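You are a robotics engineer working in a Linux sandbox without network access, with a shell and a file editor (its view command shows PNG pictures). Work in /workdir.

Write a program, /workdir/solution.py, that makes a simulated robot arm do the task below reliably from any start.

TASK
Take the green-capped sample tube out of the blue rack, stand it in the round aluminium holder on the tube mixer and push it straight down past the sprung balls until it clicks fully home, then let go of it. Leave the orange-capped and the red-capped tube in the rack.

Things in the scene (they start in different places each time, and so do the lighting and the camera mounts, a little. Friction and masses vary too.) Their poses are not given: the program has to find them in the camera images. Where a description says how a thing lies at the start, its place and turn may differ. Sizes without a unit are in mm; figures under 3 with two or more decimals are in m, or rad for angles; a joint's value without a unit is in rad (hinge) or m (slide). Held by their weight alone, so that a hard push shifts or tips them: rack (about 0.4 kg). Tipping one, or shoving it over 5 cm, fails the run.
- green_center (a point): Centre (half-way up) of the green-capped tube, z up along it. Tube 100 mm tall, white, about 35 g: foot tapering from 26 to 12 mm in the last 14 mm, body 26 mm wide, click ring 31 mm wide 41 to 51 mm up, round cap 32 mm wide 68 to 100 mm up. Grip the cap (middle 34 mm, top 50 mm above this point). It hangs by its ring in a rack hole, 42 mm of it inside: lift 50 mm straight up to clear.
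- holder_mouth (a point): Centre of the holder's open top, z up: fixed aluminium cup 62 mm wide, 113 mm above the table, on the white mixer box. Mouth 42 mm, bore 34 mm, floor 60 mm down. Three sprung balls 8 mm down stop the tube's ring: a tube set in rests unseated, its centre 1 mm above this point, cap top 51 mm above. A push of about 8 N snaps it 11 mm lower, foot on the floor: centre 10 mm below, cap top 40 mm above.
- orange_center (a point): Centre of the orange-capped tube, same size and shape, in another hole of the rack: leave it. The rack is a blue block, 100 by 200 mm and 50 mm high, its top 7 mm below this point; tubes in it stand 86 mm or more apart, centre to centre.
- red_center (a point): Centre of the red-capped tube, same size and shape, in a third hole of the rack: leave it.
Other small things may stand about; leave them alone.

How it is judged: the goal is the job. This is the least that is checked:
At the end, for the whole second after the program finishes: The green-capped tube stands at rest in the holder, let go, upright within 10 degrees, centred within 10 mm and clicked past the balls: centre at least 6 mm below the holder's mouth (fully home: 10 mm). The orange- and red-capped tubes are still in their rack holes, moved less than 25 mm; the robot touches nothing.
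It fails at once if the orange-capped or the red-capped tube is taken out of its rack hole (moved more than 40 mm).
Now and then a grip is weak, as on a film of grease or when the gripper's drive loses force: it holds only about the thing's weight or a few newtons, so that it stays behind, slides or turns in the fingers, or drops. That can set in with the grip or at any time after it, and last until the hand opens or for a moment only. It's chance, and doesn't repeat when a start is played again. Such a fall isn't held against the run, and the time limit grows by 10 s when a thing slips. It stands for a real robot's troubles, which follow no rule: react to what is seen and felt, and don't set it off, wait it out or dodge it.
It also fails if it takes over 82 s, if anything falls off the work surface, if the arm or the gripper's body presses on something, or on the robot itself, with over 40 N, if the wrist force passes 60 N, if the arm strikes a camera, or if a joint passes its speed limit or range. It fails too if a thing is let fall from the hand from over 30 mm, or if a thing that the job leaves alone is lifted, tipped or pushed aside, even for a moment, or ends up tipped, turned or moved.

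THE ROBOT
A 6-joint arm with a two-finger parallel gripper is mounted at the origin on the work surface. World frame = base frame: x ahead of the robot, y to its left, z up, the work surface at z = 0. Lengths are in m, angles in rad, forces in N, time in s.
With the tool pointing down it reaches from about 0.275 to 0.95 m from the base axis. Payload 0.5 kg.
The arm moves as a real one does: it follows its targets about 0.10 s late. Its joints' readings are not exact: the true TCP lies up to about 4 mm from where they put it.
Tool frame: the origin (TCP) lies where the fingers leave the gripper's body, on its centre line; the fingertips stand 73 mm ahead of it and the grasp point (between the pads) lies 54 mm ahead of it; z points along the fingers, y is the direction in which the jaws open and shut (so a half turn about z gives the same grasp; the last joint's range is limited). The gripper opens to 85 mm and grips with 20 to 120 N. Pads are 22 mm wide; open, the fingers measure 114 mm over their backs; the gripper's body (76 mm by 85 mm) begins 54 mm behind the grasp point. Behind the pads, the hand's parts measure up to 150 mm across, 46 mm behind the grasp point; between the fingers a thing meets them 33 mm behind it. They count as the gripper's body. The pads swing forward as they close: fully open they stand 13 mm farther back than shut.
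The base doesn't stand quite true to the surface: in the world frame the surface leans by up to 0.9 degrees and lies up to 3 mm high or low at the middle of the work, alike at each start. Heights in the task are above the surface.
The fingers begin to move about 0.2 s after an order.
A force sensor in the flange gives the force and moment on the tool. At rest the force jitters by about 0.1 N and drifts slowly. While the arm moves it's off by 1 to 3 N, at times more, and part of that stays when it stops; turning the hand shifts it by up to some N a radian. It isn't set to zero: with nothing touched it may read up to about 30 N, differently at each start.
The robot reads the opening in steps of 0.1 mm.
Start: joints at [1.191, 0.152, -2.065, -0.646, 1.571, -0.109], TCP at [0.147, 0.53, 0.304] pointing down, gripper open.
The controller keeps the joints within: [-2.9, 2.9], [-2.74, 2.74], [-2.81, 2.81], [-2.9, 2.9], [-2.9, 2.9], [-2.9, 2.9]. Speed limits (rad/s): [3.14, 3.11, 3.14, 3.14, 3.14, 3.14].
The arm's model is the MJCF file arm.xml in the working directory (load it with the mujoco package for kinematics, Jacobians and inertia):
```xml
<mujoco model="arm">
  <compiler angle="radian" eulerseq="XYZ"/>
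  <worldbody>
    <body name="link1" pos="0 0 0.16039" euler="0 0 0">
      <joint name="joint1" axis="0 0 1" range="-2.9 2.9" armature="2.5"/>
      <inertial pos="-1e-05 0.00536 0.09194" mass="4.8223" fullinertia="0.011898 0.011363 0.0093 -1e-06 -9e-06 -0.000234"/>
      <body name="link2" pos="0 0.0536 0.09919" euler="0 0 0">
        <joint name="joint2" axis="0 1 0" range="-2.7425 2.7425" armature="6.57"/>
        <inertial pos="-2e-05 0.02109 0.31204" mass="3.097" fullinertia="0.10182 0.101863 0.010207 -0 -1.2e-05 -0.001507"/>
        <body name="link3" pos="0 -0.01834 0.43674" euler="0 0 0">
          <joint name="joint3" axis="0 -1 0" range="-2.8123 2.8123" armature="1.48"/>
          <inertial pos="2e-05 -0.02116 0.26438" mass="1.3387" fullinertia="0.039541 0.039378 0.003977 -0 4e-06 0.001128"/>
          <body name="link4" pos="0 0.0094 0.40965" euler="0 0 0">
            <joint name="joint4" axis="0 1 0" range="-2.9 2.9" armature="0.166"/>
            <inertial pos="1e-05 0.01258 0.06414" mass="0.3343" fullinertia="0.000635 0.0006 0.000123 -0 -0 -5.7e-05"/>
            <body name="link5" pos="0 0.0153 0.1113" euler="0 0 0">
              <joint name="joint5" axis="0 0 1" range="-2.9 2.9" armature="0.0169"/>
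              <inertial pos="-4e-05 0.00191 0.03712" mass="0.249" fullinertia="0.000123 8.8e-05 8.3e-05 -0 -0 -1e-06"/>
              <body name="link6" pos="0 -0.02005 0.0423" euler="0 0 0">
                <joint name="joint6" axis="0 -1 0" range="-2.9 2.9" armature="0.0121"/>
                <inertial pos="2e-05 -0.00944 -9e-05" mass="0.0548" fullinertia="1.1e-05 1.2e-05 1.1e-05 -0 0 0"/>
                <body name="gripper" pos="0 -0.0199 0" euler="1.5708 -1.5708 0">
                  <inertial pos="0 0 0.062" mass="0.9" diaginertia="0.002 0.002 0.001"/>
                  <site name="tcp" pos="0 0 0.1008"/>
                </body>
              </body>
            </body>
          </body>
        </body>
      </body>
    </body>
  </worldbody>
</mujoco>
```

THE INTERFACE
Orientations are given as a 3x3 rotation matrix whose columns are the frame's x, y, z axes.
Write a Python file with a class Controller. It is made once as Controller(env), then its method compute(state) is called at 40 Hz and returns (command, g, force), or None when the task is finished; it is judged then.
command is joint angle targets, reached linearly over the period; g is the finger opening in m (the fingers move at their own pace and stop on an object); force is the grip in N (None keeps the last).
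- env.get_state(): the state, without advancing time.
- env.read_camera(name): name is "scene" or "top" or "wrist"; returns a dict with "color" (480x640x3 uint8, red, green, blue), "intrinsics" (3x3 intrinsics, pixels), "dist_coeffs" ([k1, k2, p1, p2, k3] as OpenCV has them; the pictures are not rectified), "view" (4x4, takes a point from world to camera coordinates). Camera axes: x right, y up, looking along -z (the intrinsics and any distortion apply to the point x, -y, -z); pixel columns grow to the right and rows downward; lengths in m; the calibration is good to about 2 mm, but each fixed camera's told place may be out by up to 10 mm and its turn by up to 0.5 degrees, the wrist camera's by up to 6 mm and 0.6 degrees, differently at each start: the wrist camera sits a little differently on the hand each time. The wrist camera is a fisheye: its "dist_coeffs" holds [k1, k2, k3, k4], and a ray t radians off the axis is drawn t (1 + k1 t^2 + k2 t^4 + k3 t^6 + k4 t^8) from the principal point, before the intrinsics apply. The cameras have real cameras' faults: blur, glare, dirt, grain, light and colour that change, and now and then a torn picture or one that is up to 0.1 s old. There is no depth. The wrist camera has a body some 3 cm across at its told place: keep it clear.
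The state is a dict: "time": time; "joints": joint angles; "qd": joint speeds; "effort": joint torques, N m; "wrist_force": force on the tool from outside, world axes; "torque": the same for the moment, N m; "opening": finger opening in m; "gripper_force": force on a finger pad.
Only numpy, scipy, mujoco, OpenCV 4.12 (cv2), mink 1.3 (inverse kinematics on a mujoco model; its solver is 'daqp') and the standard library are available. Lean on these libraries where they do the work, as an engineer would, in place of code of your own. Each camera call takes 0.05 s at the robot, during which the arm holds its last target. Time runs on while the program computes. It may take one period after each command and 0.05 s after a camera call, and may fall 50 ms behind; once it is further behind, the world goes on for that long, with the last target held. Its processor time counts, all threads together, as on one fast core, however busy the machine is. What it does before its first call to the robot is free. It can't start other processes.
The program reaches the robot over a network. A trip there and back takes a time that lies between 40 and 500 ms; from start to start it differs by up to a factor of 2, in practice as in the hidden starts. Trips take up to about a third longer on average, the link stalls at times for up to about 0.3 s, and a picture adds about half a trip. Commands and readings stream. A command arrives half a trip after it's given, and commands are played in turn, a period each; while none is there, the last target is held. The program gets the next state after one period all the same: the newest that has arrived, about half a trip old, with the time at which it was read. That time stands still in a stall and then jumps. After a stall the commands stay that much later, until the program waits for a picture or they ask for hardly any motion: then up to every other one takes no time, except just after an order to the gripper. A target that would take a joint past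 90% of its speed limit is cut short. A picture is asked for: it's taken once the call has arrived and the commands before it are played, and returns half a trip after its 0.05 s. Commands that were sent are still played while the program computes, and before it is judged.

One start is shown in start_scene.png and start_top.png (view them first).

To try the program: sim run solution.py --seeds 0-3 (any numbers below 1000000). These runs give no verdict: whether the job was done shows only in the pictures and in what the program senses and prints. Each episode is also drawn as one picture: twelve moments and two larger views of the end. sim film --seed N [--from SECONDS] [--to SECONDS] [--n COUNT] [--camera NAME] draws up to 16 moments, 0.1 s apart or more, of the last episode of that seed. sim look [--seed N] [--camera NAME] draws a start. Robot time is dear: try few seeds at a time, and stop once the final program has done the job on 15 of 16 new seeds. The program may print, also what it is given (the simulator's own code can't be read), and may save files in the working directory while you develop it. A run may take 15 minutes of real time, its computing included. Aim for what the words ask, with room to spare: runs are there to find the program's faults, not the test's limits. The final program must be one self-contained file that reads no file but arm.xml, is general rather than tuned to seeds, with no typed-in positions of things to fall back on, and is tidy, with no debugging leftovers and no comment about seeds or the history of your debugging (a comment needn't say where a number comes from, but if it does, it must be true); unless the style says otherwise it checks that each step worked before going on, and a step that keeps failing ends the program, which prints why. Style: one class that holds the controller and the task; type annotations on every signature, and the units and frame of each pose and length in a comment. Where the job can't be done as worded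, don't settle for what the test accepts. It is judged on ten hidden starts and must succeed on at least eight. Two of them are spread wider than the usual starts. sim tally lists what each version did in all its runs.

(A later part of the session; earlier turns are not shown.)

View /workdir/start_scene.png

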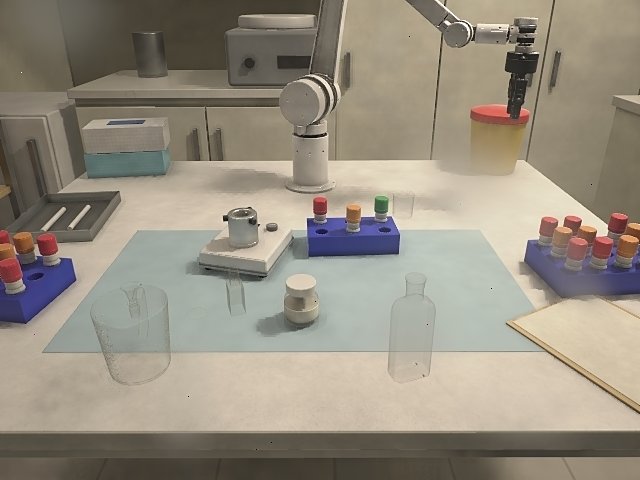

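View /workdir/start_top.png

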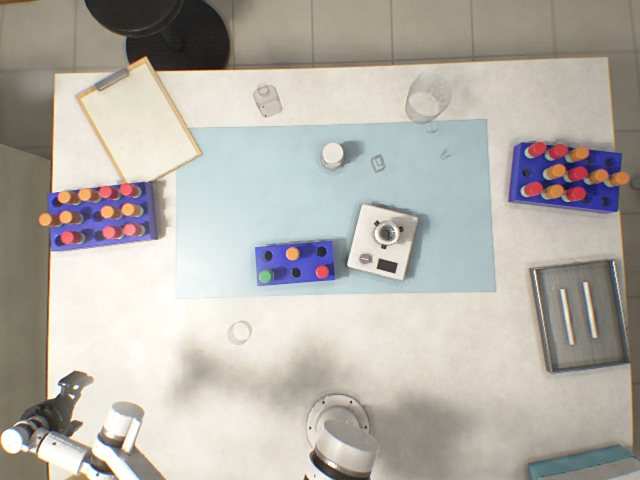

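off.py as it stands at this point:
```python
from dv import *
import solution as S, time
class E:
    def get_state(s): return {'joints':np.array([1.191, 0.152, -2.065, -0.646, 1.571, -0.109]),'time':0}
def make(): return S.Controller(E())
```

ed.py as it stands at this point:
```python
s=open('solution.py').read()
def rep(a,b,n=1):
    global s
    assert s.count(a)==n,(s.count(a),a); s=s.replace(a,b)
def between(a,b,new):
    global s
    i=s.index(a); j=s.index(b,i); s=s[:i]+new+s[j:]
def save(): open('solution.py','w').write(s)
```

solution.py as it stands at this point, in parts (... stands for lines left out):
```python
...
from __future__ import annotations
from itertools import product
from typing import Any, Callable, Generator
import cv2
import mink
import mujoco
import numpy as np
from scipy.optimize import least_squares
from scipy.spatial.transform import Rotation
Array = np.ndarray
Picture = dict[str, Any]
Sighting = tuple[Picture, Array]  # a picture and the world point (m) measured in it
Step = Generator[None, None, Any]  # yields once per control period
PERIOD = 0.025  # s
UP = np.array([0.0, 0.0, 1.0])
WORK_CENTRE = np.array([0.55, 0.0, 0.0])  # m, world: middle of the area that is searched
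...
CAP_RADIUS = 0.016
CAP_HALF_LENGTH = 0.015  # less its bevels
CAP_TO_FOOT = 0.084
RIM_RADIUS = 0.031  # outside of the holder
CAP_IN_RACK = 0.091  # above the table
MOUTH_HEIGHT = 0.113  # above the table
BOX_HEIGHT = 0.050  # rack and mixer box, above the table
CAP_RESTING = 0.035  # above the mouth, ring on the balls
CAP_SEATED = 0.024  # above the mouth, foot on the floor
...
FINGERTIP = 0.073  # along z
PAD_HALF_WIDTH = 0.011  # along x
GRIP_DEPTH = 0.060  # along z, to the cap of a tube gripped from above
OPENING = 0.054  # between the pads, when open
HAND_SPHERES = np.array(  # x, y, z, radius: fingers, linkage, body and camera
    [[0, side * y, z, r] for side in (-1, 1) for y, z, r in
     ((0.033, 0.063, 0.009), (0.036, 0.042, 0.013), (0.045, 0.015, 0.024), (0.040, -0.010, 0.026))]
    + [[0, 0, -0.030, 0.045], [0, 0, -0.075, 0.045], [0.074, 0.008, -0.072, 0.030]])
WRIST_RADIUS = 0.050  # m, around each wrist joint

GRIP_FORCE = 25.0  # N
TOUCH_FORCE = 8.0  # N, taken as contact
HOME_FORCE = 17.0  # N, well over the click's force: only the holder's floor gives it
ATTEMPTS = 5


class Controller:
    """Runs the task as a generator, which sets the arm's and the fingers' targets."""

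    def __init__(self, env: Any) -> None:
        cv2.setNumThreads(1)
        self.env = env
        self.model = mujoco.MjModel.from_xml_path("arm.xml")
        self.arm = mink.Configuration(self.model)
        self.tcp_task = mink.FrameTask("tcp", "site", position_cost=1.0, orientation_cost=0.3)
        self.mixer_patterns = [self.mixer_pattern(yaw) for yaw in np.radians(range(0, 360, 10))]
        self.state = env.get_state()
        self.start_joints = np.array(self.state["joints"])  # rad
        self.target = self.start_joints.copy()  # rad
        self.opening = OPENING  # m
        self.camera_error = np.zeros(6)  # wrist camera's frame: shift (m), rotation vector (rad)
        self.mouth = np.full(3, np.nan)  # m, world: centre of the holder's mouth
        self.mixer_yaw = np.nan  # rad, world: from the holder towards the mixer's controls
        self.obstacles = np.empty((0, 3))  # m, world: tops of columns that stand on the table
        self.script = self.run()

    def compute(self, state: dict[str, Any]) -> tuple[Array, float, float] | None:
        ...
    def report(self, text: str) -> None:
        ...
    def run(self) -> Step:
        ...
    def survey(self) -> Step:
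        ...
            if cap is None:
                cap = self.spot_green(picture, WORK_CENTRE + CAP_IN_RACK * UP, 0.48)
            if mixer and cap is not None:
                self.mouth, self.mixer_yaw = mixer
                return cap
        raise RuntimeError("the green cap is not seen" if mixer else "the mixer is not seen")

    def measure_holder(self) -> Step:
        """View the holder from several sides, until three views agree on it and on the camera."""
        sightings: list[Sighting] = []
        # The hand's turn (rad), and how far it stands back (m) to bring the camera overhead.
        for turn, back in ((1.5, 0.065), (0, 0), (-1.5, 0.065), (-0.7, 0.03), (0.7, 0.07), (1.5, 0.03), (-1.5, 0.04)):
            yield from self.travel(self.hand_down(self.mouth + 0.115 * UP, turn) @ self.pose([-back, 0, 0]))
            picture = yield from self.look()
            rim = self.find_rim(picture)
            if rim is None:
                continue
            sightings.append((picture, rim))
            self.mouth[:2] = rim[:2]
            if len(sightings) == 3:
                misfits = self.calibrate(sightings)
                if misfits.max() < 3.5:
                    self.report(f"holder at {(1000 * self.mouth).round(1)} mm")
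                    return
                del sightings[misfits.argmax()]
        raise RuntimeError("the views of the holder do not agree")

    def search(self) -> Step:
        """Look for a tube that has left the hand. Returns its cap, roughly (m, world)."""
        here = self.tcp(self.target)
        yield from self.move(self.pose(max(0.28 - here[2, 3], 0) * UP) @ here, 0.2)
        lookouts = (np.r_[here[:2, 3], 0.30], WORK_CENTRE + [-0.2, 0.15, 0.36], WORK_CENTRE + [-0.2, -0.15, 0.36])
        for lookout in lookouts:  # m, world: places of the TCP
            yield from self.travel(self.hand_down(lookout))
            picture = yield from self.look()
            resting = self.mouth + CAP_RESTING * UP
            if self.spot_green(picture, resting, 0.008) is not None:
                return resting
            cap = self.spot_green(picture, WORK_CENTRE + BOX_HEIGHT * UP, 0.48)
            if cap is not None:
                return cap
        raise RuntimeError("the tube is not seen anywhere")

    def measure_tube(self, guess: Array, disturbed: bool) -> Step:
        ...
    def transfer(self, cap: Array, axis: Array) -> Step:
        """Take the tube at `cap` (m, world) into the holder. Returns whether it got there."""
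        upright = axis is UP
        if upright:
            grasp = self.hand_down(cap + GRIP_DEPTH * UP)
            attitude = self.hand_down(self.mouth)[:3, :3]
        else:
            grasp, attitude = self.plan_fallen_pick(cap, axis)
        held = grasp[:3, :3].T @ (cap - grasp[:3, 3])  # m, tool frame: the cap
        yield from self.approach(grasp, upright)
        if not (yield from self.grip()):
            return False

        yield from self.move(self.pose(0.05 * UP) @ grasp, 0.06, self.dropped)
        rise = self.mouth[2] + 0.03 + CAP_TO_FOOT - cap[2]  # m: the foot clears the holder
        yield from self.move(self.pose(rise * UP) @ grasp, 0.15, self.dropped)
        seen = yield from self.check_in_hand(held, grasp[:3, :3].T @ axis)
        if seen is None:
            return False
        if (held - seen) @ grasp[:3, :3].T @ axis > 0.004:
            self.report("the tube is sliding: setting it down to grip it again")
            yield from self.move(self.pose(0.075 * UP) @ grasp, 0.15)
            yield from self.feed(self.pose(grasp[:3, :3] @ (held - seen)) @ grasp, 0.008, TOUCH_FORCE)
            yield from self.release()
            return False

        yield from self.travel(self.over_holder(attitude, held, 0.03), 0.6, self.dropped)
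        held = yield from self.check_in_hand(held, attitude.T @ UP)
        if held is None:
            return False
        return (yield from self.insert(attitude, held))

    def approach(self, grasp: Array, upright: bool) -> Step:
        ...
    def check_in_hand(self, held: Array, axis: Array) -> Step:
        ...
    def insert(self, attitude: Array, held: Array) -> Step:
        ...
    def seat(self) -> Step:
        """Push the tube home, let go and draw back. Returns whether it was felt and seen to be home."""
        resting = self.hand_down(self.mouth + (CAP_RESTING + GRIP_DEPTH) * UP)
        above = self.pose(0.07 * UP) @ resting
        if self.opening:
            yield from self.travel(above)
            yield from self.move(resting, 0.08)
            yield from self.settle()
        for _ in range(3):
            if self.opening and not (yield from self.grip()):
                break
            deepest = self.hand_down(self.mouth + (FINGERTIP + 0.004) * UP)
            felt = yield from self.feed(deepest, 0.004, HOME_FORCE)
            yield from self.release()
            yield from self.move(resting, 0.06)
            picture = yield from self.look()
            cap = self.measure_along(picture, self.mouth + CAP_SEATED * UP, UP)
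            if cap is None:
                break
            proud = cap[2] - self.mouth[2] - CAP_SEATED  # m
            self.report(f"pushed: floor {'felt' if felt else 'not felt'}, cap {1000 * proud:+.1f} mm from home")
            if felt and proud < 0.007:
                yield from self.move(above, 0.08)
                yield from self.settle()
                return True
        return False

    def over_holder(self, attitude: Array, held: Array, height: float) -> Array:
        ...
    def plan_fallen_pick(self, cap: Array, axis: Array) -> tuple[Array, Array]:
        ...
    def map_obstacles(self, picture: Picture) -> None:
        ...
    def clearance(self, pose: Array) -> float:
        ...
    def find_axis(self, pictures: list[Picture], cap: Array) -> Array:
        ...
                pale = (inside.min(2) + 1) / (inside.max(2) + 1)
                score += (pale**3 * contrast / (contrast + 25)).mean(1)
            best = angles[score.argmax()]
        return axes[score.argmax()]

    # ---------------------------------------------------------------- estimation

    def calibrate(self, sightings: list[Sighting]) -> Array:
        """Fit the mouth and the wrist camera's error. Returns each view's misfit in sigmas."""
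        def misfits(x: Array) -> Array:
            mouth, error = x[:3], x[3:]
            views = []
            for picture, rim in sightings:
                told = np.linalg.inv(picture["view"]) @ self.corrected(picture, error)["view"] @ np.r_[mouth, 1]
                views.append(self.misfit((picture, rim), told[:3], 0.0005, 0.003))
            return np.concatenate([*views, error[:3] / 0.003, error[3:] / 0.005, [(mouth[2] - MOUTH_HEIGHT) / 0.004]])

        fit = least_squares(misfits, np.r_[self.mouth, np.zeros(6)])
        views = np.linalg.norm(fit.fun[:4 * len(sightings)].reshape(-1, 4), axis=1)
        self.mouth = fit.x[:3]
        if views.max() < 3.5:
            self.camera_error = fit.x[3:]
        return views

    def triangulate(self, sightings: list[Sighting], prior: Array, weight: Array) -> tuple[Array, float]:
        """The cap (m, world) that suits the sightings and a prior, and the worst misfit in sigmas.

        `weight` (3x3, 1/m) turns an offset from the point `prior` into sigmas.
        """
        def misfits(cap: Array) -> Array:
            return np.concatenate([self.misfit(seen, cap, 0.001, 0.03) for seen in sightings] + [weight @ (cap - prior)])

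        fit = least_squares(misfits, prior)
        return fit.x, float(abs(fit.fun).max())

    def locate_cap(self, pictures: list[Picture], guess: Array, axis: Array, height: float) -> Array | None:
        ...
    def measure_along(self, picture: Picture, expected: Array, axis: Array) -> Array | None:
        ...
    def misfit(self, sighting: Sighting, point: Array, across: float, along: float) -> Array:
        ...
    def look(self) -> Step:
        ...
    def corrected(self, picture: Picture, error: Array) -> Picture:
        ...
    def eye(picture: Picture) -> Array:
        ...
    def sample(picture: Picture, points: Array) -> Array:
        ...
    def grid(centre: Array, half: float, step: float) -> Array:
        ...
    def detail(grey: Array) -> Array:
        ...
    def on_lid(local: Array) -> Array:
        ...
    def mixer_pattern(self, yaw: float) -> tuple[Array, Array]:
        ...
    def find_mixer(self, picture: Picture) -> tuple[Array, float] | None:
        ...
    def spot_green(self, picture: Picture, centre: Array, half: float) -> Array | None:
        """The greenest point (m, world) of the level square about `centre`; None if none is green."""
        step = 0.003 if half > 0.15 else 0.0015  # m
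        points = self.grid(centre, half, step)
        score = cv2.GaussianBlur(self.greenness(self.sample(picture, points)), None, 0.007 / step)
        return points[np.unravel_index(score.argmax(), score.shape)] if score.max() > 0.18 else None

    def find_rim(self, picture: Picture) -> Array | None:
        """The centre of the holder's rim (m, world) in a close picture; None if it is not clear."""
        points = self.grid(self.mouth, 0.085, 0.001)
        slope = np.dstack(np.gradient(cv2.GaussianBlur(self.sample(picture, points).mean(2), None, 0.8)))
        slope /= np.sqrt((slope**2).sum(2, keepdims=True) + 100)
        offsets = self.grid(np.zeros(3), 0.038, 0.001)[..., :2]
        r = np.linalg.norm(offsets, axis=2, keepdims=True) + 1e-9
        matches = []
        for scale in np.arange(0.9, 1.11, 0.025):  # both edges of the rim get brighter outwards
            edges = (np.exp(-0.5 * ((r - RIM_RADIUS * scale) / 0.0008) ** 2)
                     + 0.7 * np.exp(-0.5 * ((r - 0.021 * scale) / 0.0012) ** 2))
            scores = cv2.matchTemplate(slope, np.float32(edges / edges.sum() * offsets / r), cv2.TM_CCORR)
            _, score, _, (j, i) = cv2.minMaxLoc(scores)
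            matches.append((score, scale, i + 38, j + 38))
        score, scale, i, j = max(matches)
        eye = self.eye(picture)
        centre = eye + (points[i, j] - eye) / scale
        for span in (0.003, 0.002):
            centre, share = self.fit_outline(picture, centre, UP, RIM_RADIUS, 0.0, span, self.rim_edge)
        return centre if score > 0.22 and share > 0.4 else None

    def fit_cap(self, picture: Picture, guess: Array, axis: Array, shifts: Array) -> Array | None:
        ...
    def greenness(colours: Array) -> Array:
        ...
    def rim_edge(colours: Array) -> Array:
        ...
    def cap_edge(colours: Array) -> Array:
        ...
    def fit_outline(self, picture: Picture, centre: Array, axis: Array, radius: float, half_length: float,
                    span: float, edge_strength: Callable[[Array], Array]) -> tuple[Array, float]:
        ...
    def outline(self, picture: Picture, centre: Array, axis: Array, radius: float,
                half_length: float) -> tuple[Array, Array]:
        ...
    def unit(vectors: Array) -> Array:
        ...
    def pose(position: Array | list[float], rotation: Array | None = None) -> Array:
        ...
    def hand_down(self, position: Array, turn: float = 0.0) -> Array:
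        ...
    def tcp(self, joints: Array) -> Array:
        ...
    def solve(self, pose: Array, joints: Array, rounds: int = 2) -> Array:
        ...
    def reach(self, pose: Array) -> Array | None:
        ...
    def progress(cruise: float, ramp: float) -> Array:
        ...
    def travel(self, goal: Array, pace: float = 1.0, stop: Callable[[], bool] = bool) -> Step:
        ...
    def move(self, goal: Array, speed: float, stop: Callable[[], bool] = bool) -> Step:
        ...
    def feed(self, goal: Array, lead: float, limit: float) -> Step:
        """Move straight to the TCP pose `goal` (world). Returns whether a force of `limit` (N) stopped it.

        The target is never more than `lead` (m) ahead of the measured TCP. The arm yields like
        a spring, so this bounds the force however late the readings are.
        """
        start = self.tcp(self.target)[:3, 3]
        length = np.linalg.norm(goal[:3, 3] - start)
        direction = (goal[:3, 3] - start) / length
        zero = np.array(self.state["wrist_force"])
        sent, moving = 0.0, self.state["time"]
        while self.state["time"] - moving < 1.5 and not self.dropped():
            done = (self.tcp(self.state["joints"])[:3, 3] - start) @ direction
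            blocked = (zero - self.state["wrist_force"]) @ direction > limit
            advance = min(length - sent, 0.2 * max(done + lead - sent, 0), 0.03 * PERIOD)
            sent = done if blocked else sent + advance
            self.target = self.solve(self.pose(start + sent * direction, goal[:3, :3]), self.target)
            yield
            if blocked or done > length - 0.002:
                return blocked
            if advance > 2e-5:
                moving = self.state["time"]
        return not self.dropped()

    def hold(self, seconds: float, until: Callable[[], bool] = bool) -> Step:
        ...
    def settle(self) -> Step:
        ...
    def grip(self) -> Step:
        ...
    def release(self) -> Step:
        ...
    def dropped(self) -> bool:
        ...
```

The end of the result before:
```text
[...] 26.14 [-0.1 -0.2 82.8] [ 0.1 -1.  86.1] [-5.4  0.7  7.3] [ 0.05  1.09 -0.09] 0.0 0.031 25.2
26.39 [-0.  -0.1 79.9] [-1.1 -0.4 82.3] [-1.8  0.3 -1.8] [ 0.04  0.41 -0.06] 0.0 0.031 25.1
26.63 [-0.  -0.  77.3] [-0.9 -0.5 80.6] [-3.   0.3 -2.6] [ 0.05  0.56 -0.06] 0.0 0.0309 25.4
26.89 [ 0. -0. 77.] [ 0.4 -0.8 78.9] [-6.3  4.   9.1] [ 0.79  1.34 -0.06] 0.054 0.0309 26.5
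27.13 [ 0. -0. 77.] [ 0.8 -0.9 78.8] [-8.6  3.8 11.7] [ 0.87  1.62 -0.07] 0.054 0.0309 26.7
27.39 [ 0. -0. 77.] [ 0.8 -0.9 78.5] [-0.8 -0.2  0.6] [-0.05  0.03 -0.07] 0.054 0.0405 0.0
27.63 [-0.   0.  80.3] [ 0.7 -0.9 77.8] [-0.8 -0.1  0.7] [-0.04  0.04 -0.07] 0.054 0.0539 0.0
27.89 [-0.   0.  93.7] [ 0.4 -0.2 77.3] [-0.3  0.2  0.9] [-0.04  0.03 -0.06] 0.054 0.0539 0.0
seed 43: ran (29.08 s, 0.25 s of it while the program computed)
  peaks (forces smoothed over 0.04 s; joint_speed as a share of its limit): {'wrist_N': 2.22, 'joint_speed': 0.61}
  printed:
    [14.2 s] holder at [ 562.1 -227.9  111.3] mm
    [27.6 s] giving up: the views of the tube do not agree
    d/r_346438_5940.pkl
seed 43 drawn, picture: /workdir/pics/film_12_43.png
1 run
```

```bash
cd /workdir; python - <<'E'
from off import *
c=make()
p,l,v=pickle.load(open('d/r_346438_5940.pkl','rb')); print(v)
print(c.find_mixer(p[0]),c.spot_green(p[0],S.WORK_CENTRE+[0,0,.09],0.48))
ims=[]
W=[q for q in p if q['name']=='wrist']
for q in W:
    im=cv2.resize(q['color'][140:340,220:420,::-1],(480,480),interpolation=2); cv2.putText(im,f"{q['state']['time']:.1f}",(5,20),0,0.7,(0,0,255),2); ims.append(im)
ims+=[ims[0]*0]*(-len(ims)%4); cv2.imwrite('m.png',np.vstack([np.hstack(ims[i:i+4]) for i in range(0,len(ims),4)]))
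c.mouth=c.find_mixer(p[0])[0]
for q in W[:-6]: r=c.find_rim(q); print(r)
sh=c.grid(np.zeros(3), 0.012, 0.002).reshape(-1, 3)
g=c.spot_green(p[0],S.WORK_CENTRE+[0,0,.09],0.48)
for q in W[-6:]:
    P=c.corrected(q,v['camera_error']); s=c.spot_green(P,g,0.12); print(s, None if s is None else c.fit_cap(P,s,S.UP,sh), c.greenness(c.sample(P,c.grid(g,0.1,0.002))).max())
E
```

View /workdir/m.png

```text
{'start_joints': array([ 1.1908,  0.1521, -2.0658, -0.6454,  1.5708, -0.1092]), 'target': array([ 0.203 ,  0.1386, -2.403 , -0.9708,  1.5708, -0.1339]), 'opening': 0.054, 'camera_error': array([ 0.0236, -0.0119, -0.0026, -0.0062, -0.0125, -0.0019]), 'mouth': array([ 0.5621, -0.2279,  0.1113]), 'mixer_yaw': np.float64(2.9670597283903604), 'obstacles': array([], shape=(0, 3), dtype=float64)}
(array([ 0.535, -0.204,  0.113]), np.float64(2.9670597283903604)) [0.445 0.15  0.09 ]
[ 0.5444 -0.2049  0.1123]
None
[ 0.5402 -0.2123  0.1113]
[ 0.5445 -0.2135  0.112 ]
[ 0.5474 -0.2084  0.1123]
[ 0.5446 -0.2041  0.1116]
[0.424 0.153 0.09 ] [0.4259 0.1484 0.089 ] 0.42731276
[0.448 0.12  0.09 ] [0.4527 0.1207 0.0893] 0.5609756
[0.481 0.141 0.09 ] [0.4809 0.1444 0.0917] 0.4962963
[0.451 0.12  0.09 ] [0.4587 0.1227 0.09  ] 0.5373737
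[0.424 0.15  0.09 ] [0.4271 0.1424 0.0898] 0.4854369
[0.448 0.12  0.09 ] [0.4524 0.1208 0.0897] 0.5808696
```

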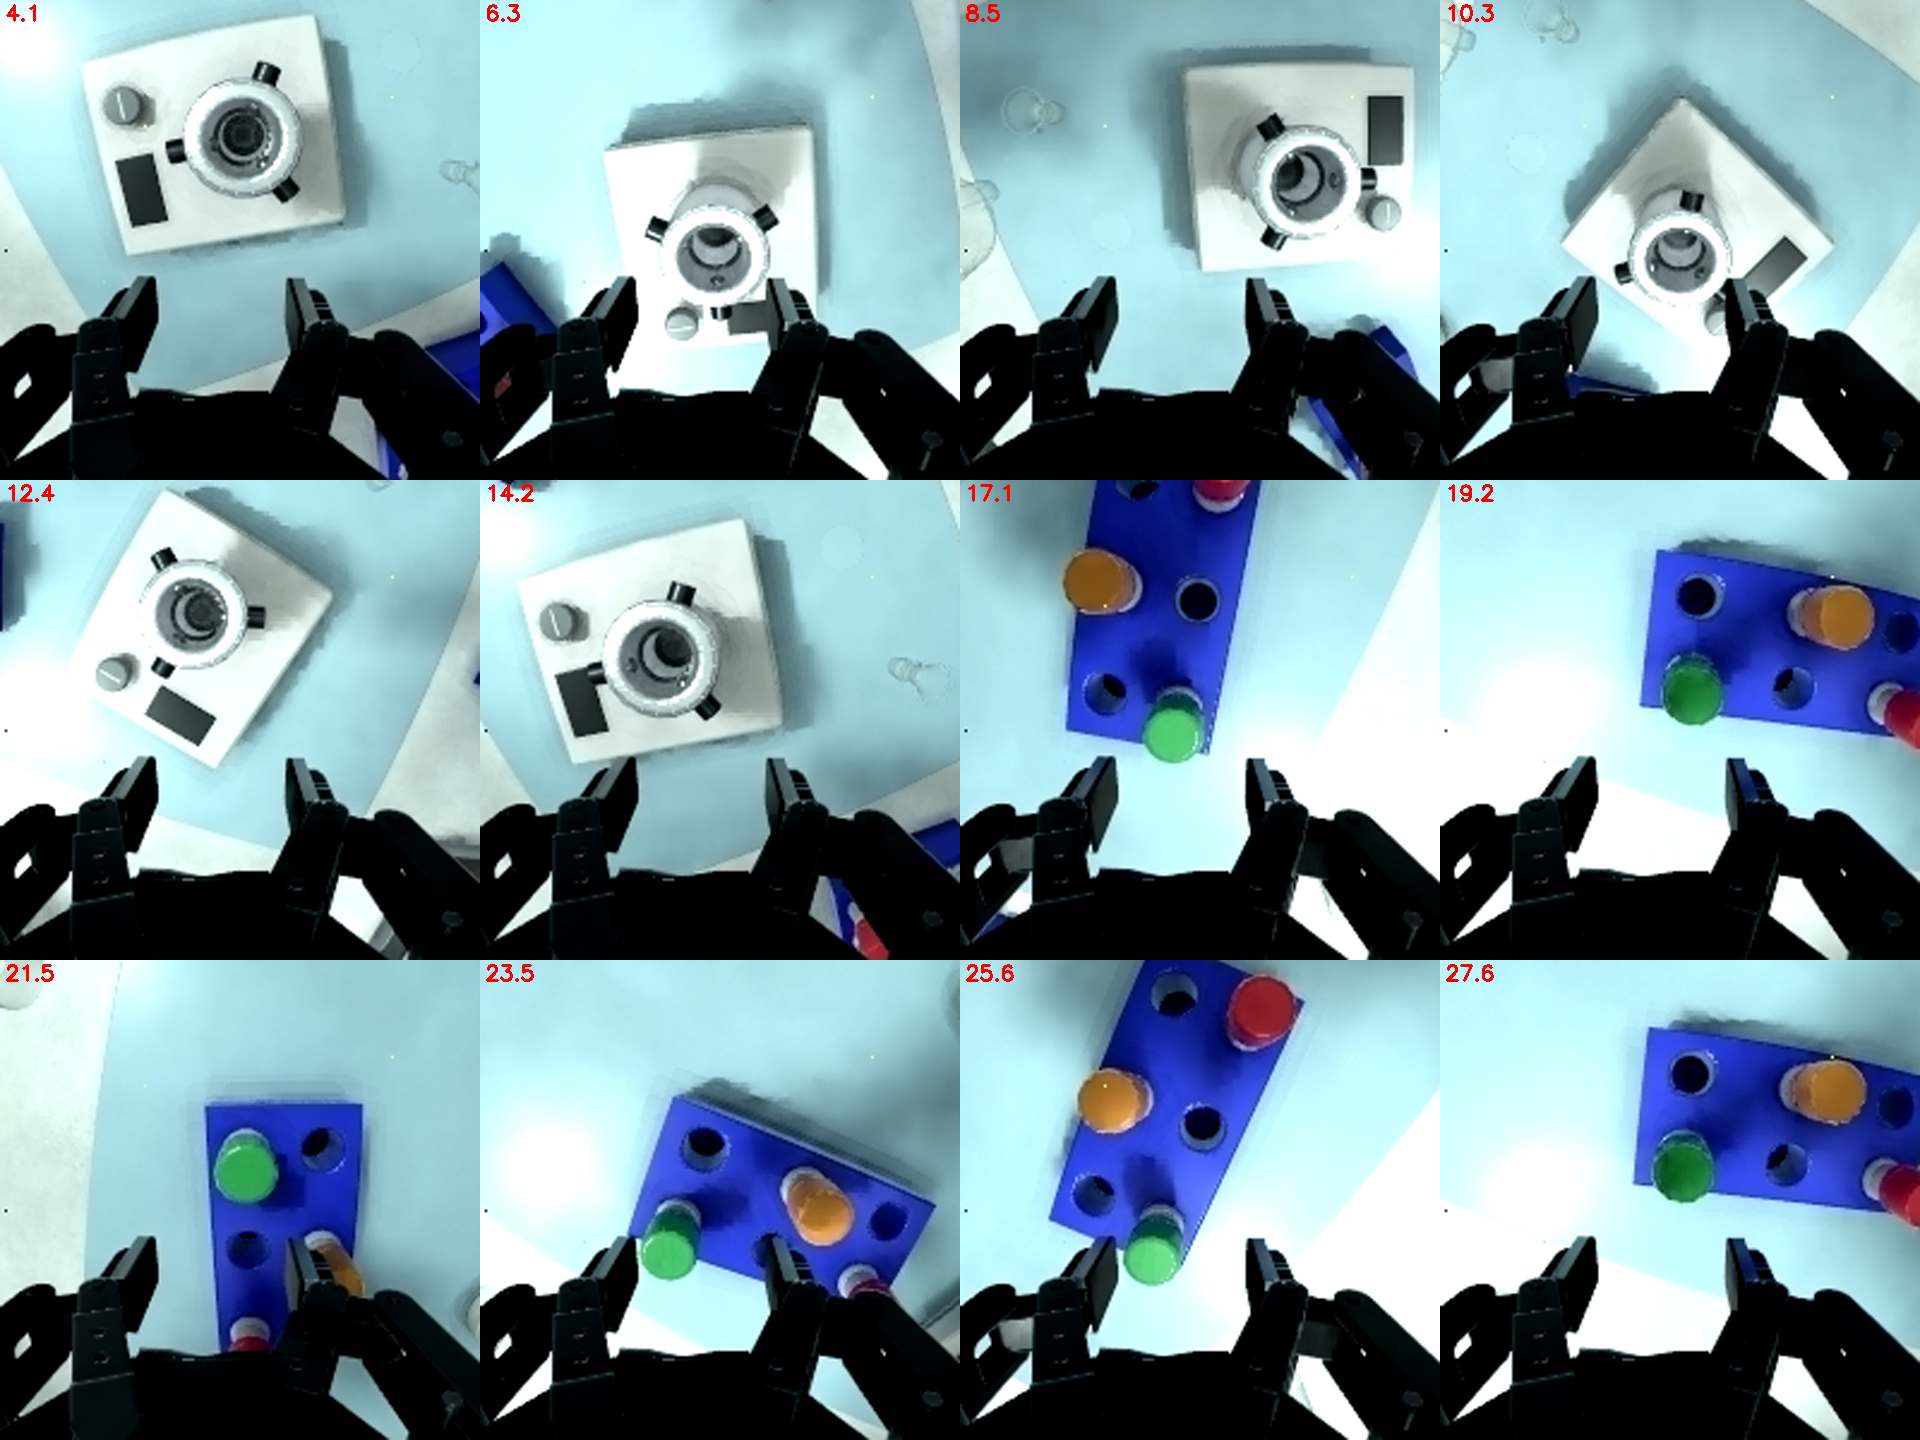

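```bash
cd /workdir; python - <<'E'
from ed import *
between("    def measure_holder(","    def search(",'''    def measure_holder(self) -> Step:
        """View the holder from three sides, until the views agree on it and on the camera."""
        rough = self.mouth
        sightings: dict[float, Sighting] = {}  # by the hand's turn (rad)
        # A view that fails is taken again, turned a little (rad) and from another place (m, tool x).
        for extra, back in ((0.0, 0.065), (0.4, 0.050), (-0.4, 0.080), (0.2, 0.065)):
            for turn in (1.5, 0.0, -1.5):
                if turn in sightings:
                    continue
                rims = [rim for _, rim in sightings.values()] or [rough]
                over = np.r_[np.median(rims, axis=0)[:2], MOUTH_HEIGHT + 0.115]
                yield from self.travel(self.hand_down(over, turn + extra) @ self.pose([-back, 0, 0]))
                picture = yield from self.look()
                rim = self.find_rim(picture, rough)
                if rim is not None:
                    sightings[turn] = picture, rim
            if len(sightings) == 3:
                mouth, error, misfits = self.calibrate(list(sightings.values()))
                if misfits.max() < 3 and np.linalg.norm(error[:3]) < 0.010:
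                    self.mouth, self.camera_error = mouth, error
                    self.report(f"holder at {(1000 * mouth).round(1)} mm")
                    return
                del sightings[list(sightings)[misfits.argmax()]]
        raise RuntimeError("the views of the holder do not agree")

''')
rep('''    def calibrate(self, sightings: list[Sighting]) -> Array:
        """Fit the mouth and the wrist camera's error. Returns each view's misfit in sigmas."""''','''    def calibrate(self, sightings: list[Sighting]) -> tuple[Array, Array, Array]:
        """The mouth (m, world), the wrist camera's error and each view's misfit in sigmas."""''')
between("        fit = least_squares(misfits, np.r_[self.mouth","\n    def triangulate",'''        fit = least_squares(misfits, np.r_[self.mouth, np.zeros(6)])
        return fit.x[:3], fit.x[3:], np.linalg.norm(fit.fun[:4 * len(sightings)].reshape(-1, 4), axis=1)
''')
between("    def find_rim(","        slope = np.dstack",'''    def find_rim(self, picture: Picture, rough: Array) -> Array | None:
        """The centre of the holder's rim near `rough` (m, world); None if it is not clear."""
        points = self.grid(rough, 0.099, 0.001)
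        grey = cv2.resize(self.sample(picture, points[:-1, :-1]).mean(2), (66, 66), interpolation=cv2.INTER_AREA)
        holder, _ = self.mixer_patterns[round(np.degrees(self.mixer_yaw) / 10)]
        _, _, _, (j, i) = cv2.minMaxLoc(cv2.matchTemplate(self.detail(grey), holder, cv2.TM_CCOEFF_NORMED))
        points = self.grid(points[3 * i + 49, 3 * j + 49], 0.044, 0.001)
''')
rep("self.mouth[2] + 0.03 + CAP_TO_FOOT","self.mouth[2] + 0.03 + CAP_TO_FOOT")
rep("""            blocked = (zero - self.state["wrist_force"]) @ direction > limit
            advance = min(length - sent, 0.2 * max(done + lead - sent, 0), 0.03 * PERIOD)
""","""            force = (zero - self.state["wrist_force"]) @ direction
            blocked = force > limit
            allowed = done + lead + 0.00008 * max(force, 0)
            advance = min(length - sent, 0.2 * max(allowed - sent, 0), 0.03 * PERIOD)
""")
rep("HOME_FORCE = 17.0","HOME_FORCE = 15.0")
rep("proud < 0.007","proud < 0.008")
save()
E
cat > off2.py <<'E'
from off import *
c=make()
for f in sorted(glob.glob('d/p1*'))+sorted(glob.glob('d/r_*')):
    d=pickle.load(open(f,'rb')); p=d[0]
    c.mouth,c.mixer_yaw=c.find_mixer(p[0]); W=[q for q in p if q['name']=='wrist'][:6 if 'p1' in f or '5940' in f else 3]
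    R=[c.find_rim(q,c.mouth) for q in W]; print(f,[None if r is None else (r*1000).round(1).tolist() for r in R])
    for sub in ([(1,3,5),(1,2,5),(0,2,4)] if 'p1' in f else [(0,4,2),(0,1,2)] if '5940' in f else [(0,1,2)]):
        if all(R[i] is not None for i in sub):
            m,e,x=c.calibrate([(W[i],R[i]) for i in sub]); print('   ',(m*1000).round(1),(e*1000).round(1),x.round(1))
E
python off2.py
```

```text
d/p1_1799219602.pkl [[498.7, -141.4, 110.7], None, [492.7, -140.3, 107.3], [493.0, -141.1, 108.0], None, [495.0, -134.1, 108.2]]
d/p1_1799219705.pkl [[543.3, -161.4, 109.7], [544.0, -162.5, 109.0], [540.0, -158.6, 110.3], [538.9, -159.8, 109.5], [542.3, -154.4, 110.5], [541.0, -153.9, 109.9]]
    [ 542.9 -158.1  111. ] [-1.4  3.3  2.2  1.7  0.7  0.1] [0.4 0.4 0.3]
    [ 543.  -157.9  110.4] [-1.3  3.4  2.6  0.5 -0.6  2.7] [1.  1.4 0.9]
    [ 543.1 -157.8  111.5] [-0.5  2.5  1.6  1.2  0.4 -0.1] [0.5 0.5 0.4]
d/p1_1799219822.pkl [[485.1, 188.8, 115.4], [486.7, 188.3, 116.0], [488.1, 189.2, 115.5], [487.6, 187.6, 116.7], [488.4, 186.6, 116.0], [486.9, 187.3, 112.3]]
    [486.8 187.6 114.2] [ 0.  -0.3 -0.8 -0.1  0.1  0. ] [0.5 0.8 0.9]
    [486.9 187.9 113.6] [ 0.2 -0.2 -0.4 -0.4 -1.9  3.4] [1.2 1.5 1.1]
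    [486.8 187.7 114.5] [ 1.4 -0.7 -1.1 -0.3 -0.9  0.1] [0.3 0.4 0.4]
d/r_1799220253.pkl [None, [492.5, -138.7, 107.9], [496.2, -133.3, 108.4]]
d/r_1799220412.pkl [[543.1, -162.8, 109.6], [539.6, -157.5, 110.0], [542.1, -153.7, 109.9]]
    [ 543.1 -158.   110.7] [-1.3  3.3  2.4  1.6 -0.4  4. ] [1.1 1.5 1. ]
d/r_1799220963.pkl [[534.9, 197.3, 109.1], [535.7, 204.3, 108.3], [541.2, 202.9, 107.9]]
    [538.3 200.1 109.9] [ 3.7  0.8  2.1  0.3 -2.9  3.2] [0.8 1.1 0.7]
d/r_1799220965.pkl [[490.4, -133.0, 111.5], [493.9, -131.0, 111.4], [494.7, -133.8, 111.8]]
    [ 492.7 -133.5  111.6] [ 2.2 -0.1  0.8 -0.4 -1.6  1.4] [0.6 0.8 0.6]
d/r_1799220967.pkl [[569.4, -193.9, 115.2], [573.2, -197.8, 117.5], [566.6, -199.0, 115.2]]
    [ 568.2 -196.3  113.5] [-0.3 -2.5 -1.  -2.  -0.7  3.3] [1.1 2.1 1.2]
d/r_346438_5940.pkl [[544.4, -204.9, 112.3], None, [540.2, -212.3, 111.3], [544.5, -213.5, 112.0], [547.4, -208.4, 112.3], [544.6, -204.1, 111.6]]
    [ 542.4 -208.8  112.3] [-0.4 -3.9 -0.8 -2.6  0.6  2.1] [1.  1.1 0.4]
```

```bash
cd /workdir; cat > off3.py <<'E'
from off import *
c=make(); ims=[]
for f in sorted(glob.glob('d/p1*'))+sorted(glob.glob('d/r_*')):
    d=pickle.load(open(f,'rb')); p=d[0]
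    m,yaw=c.find_mixer(p[0]); W=[q for q in p if q['name']=='wrist'][:6 if 'p1' in f or '5940' in f else 3]
    for P in W:
        points = c.grid(m, 0.085, 0.001); grey=cv2.GaussianBlur(c.sample(P, points).mean(2), None, 0.8)
        slope = np.dstack(np.gradient(grey)); slope /= np.sqrt((slope**2).sum(2, keepdims=True) + 100)
        offsets = c.grid(np.zeros(3), 0.042, 0.001)[..., :2]; r = np.linalg.norm(offsets, axis=2, keepdims=True) + 1e-9
        ang=np.arctan2(offsets[...,1],offsets[...,0])-yaw
        pl=np.float32(-np.cos(3*ang)**1*0+ (-1.0*(np.cos(3*ang)>0.85)))*((r[...,0]>0.032)&(r[...,0]<0.040)); band=((r[...,0]>0.032)&(r[...,0]<0.040))
        pl=np.float32(pl/-pl.sum()+band/band.sum()); 
        dark=cv2.matchTemplate(np.log(grey+10),pl,cv2.TM_CCORR)
        best=None
        for scale in np.arange(0.9, 1.11, 0.025):
            edges = (np.exp(-0.5 * ((r - 0.031 * scale) / 0.0008) ** 2)+ 0.7 * np.exp(-0.5 * ((r - 0.021 * scale) / 0.0012) ** 2))
            s = cv2.matchTemplate(slope, np.float32(edges / edges.sum() * offsets / r), cv2.TM_CCORR)
            best=s if best is None else np.maximum(best,s)
        out=[]
        for M in (best,dark,best+0.3*np.minimum(dark,0.6)):
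            _,v,_,(j,i)=cv2.minMaxLoc(M); M2=M.copy(); cv2.circle(M2,(j,i),6,-1,-1); out.append((round(v,2),round(float(M2.max()),2),i,j))
        print(f[-10:],out,round(float(dark[out[0][2],out[0][3]]),2))
E
python off3.py
```

```text
219602.pkl [(0.48, 0.3, 57, 41), (0.71, 0.61, 59, 42), (0.66, 0.39, 57, 41)] 0.66
219602.pkl [(0.49, 0.29, 58, 38), (0.69, 0.35, 59, 39), (0.67, 0.4, 58, 38)] 0.67
219602.pkl [(0.41, 0.25, 53, 40), (0.59, 0.41, 55, 40), (0.58, 0.28, 53, 40)] 0.55
219602.pkl [(0.52, 0.33, 52, 40), (0.78, 0.38, 52, 39), (0.7, 0.39, 52, 40)] 0.76
219602.pkl [(0.43, 0.28, 54, 43), (0.83, 0.54, 55, 43), (0.61, 0.34, 54, 43)] 0.83
219602.pkl [(0.51, 0.26, 53, 46), (0.73, 0.4, 53, 46), (0.69, 0.38, 53, 46)] 0.73
219705.pkl [(0.48, 0.3, 36, 40), (0.58, 0.34, 37, 39), (0.65, 0.31, 36, 40)] 0.57
219705.pkl [(0.49, 0.28, 37, 37), (0.6, 0.38, 38, 37), (0.67, 0.32, 37, 37)] 0.6
219705.pkl [(0.39, 0.27, 35, 40), (0.54, 0.45, 34, 40), (0.55, 0.29, 35, 40)] 0.54
219705.pkl [(0.47, 0.3, 33, 40), (0.57, 0.39, 31, 39), (0.64, 0.36, 33, 40)] 0.55
219705.pkl [(0.43, 0.28, 36, 44), (0.76, 0.5, 35, 42), (0.61, 0.35, 36, 44)] 0.71
219705.pkl [(0.46, 0.27, 34, 45), (0.73, 0.48, 34, 44), (0.64, 0.4, 34, 45)] 0.73
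219822.pkl [(0.5, 0.29, 44, 31), (1.17, 0.66, 44, 31), (0.68, 0.44, 44, 31)] 1.17
219822.pkl [(0.46, 0.28, 45, 31), (1.15, 0.56, 46, 30), (0.64, 0.35, 45, 31)] 1.11
219822.pkl [(0.4, 0.29, 47, 32), (1.01, 0.53, 47, 30), (0.58, 0.36, 47, 32)] 0.92
219822.pkl [(0.44, 0.26, 46, 30), (1.06, 0.68, 46, 30), (0.62, 0.33, 46, 30)] 1.06
219822.pkl [(0.46, 0.27, 47, 30), (0.97, 0.67, 47, 29), (0.64, 0.34, 47, 30)] 0.91
219822.pkl [(0.35, 0.26, 46, 30), (1.3, 0.57, 46, 29), (0.53, 0.38, 46, 30)] 1.23
220253.pkl [(0.5, 0.3, 57, 37), (0.71, 0.37, 58, 37), (0.68, 0.39, 57, 37)] 0.69
220253.pkl [(0.36, 0.24, 53, 41), (1.01, 0.67, 3, 86), (0.49, 0.28, 53, 41)] 0.44
220253.pkl [(0.5, 0.27, 54, 47), (0.69, 0.43, 54, 47), (0.68, 0.39, 54, 47)] 0.69
220412.pkl [(0.47, 0.3, 36, 37), (0.57, 0.38, 37, 36), (0.64, 0.34, 36, 37)] 0.57
220412.pkl [(0.35, 0.29, 35, 41), (0.65, 0.44, 33, 39), (0.53, 0.33, 35, 41)] 0.61
220412.pkl [(0.44, 0.27, 35, 46), (0.69, 0.52, 34, 45), (0.62, 0.4, 35, 46)] 0.66
220963.pkl [(0.52, 0.34, 54, 52), (1.0, 0.63, 55, 51), (0.7, 0.36, 54, 52)] 1.0
220963.pkl [(0.48, 0.27, 58, 59), (0.96, 0.79, 58, 58), (0.66, 0.36, 58, 59)] 0.96
220963.pkl [(0.52, 0.29, 61, 57), (1.12, 0.58, 61, 57), (0.7, 0.4, 61, 57)] 1.12
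220965.pkl [(0.46, 0.31, 41, 45), (0.52, 0.39, 40, 46), (0.62, 0.33, 41, 45)] 0.52
220965.pkl [(0.44, 0.32, 46, 47), (0.57, 0.53, 45, 48), (0.62, 0.34, 46, 47)] 0.57
220965.pkl [(0.44, 0.31, 45, 44), (0.49, 0.37, 45, 45), (0.59, 0.32, 45, 44)] 0.48
220967.pkl [(0.46, 0.27, 57, 35), (0.79, 0.48, 55, 35), (0.64, 0.37, 57, 35)] 0.76
220967.pkl [(0.43, 0.25, 59, 32), (0.8, 0.75, 58, 31), (0.61, 0.38, 59, 32)] 0.76
220967.pkl [(0.43, 0.24, 54, 30), (0.75, 0.49, 52, 30), (0.61, 0.33, 54, 30)] 0.73
8_5940.pkl [(0.46, 0.3, 52, 42), (0.81, 0.58, 52, 42), (0.64, 0.31, 52, 42)] 0.81
8_5940.pkl [(0.27, 0.25, 56, 37), (1.12, 0.89, 4, 76), (0.45, 0.34, 56, 37)] 0.61
8_5940.pkl [(0.4, 0.26, 48, 35), (0.77, 0.58, 50, 31), (0.58, 0.34, 48, 35)] 0.69
8_5940.pkl [(0.36, 0.29, 53, 33), (1.01, 0.79, 52, 32), (0.54, 0.35, 53, 33)] 0.96
8_5940.pkl [(0.44, 0.27, 55, 39), (0.77, 0.47, 56, 37), (0.62, 0.41, 55, 39)] 0.74
8_5940.pkl [(0.4, 0.24, 53, 44), (0.8, 0.53, 52, 44), (0.58, 0.33, 53, 44)] 0.79
```

```bash
cd /workdir; python - <<'E'
from ed import *
between("        points = self.grid(rough, 0.099","        matches = []",'''        points = self.grid(rough, 0.09, 0.001)
        grey = cv2.GaussianBlur(self.sample(picture, points).mean(2), None, 0.8)
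        slope = np.dstack(np.gradient(grey))
        slope /= np.sqrt((slope**2).sum(2, keepdims=True) + 100)
        offsets = self.grid(np.zeros(3), 0.042, 0.001)[..., :2]
        r = np.linalg.norm(offsets, axis=2, keepdims=True) + 1e-9
        band = abs(r[..., 0] - 0.036) < 0.004  # three black plungers stand out from the rim here
        plungers = band & (np.cos(3 * (np.angle(offsets @ [1, 1j]) - self.mixer_yaw)) > 0.85)
        darkness = cv2.matchTemplate(np.log(grey + 10), np.float32(band / band.sum() - plungers / plungers.sum()),
                                     cv2.TM_CCORR)
''')
rep("cv2.minMaxLoc(scores)","cv2.minMaxLoc(scores + 0.3 * np.minimum(darkness, 0.6))")
rep("i + 38, j + 38","i + 42, j + 42")
rep("score > 0.22 and share > 0.4","score > 0.42 and share > 0.4")
save()
E
python off2.py | grep -c None
cat > drop.txt <<'E'

_Log=Controller
class Controller(_Log):
    _from=None; _n=0
    def compute(s,st):
        r=super().compute(st)
        if r is None: return r
        p=s.tcp(s.target)[:2,3]
        if s._from is None and s.opening==0: s._from=p.copy()
        if s._from is not None and s._n<8:
            f=np.linalg.norm(p-s._from)/np.linalg.norm(s.mouth[:2]-s._from)
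            if f>0.08+0.8*((s.mouth[0]*1e6)%1) or s._n:
                if not s._n: print('forced drop at',round(f,2))
                s._n+=1; return r[0],0.036,r[2]
        return r
E
cat solution.py wrap.txt drop.txt > devdrop.py; sim run devdrop.py --seeds 43-46
```

```text
1
seed 43: stopped at 40.24 s: the force at the wrist passed 60 N (40.24 s, 0.34 s of it while the program computed)
  peaks (forces smoothed over 0.04 s; joint_speed as a share of its limit): {'wrist_N': 60.24, 'joint_speed': 0.61}
  printed:
    [ 8.5 s] holder at [ 541.6 -208.8  112. ] mm
    [12.7 s] cap at [453.3 150.1  92. ] mm, axis [0. 0. 1.]
    [16.1 s] the tube has slipped out of the hand
    [23.3 s] cap at [452.8 151.1  92.3] mm, axis [0. 0. 1.]
    forced drop at 0.44
    [30.5 s] the tube has slipped out of the hand
    [37.3 s] cap at [711.6  -1.8  17.1] mm, axis [ 0.87 -0.5   0.03]
seed 44: ran (54.52 s, 0.34 s of it while the program computed)
  peaks (forces smoothed over 0.04 s; joint_speed as a share of its limit): {'wrist_N': 23.92, 'joint_speed': 0.61}
  printed:
    [ 8.0 s] holder at [ 499.3 -145.3  113.6] mm
    [12.2 s] cap at [483.3 281.7  95.3] mm, axis [0. 0. 1.]
    forced drop at 0.8
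    [19.6 s] the tube has slipped out of the hand
    [26.1 s] cap at [541.8  -2.6  18.8] mm, axis [-0.23 -0.97  0.1 ]
    [51.6 s] pushed: floor felt, cap +4.0 mm from home
    [53.0 s] done: the tube is home and let go
    d/r_534768_5020.pkl
seed 45: ran (56.65 s, 0.32 s of it while the program computed)
  peaks (forces smoothed over 0.04 s; joint_speed as a share of its limit): {'wrist_N': 21.93, 'joint_speed': 0.61}
  printed:
    [ 8.0 s] holder at [ 534.  -153.2  110.8] mm
    [11.7 s] cap at [428.3  19.4  92.1] mm, axis [0. 0. 1.]
    forced drop at 0.12
    [17.9 s] the tube has slipped out of the hand
    [24.5 s] cap at [565.3  34.3  17.3] mm, axis [0.88 0.45 0.18]
    [37.9 s] the foot has met the rim
    [39.9 s] the foot has met the rim
    [53.8 s] pushed: floor felt, cap +2.4 mm from home
    [55.1 s] done: the tube is home and let go
    d/r_428532_5380.pkl
seed 46: ran (90.67 s, 0.45 s of it while the program computed)
  peaks (forces smoothed over 0.04 s; joint_speed as a share of its limit): {'wrist_N': 19.87, 'joint_speed': 0.61}
  printed:
    [ 8.1 s] holder at [ 576.4 -222.8  111.5] mm
    [12.1 s] cap at [474.3 203.8 107.7] mm, axis [0. 0. 1.]
    [17.1 s] the tube is sliding: setting it down to grip it again
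    [29.0 s] cap at [471.5 204.6  91.7] mm, axis [0. 0. 1.]
    forced drop at 0.31
    [35.6 s] the tube has slipped out of the hand
    [42.0 s] cap at [598.  -72.3  14.5] mm, axis [ 0.36 -0.93 -0.1 ]
    [49.2 s] the tube has slipped out of the hand
    [57.5 s] cap at [598.4 -71.5  13.3] mm, axis [ 0.41 -0.91 -0.03]
    [83.2 s] pushed: floor not felt, cap +11.4 mm from home
    [87.9 s] pushed: floor felt, cap +1.2 mm from home
    [89.2 s] done: the tube is home and let go
    d/r_87566_5710.pkl
seed 43 drawn, picture: /workdir/pics/film_16_43.png
seed 44 drawn, picture: /workdir/pics/film_16_44.png
seed 45 drawn, picture: /workdir/pics/film_16_45.png
seed 46 drawn, picture: /workdir/pics/film_16_46.png
4 run
```

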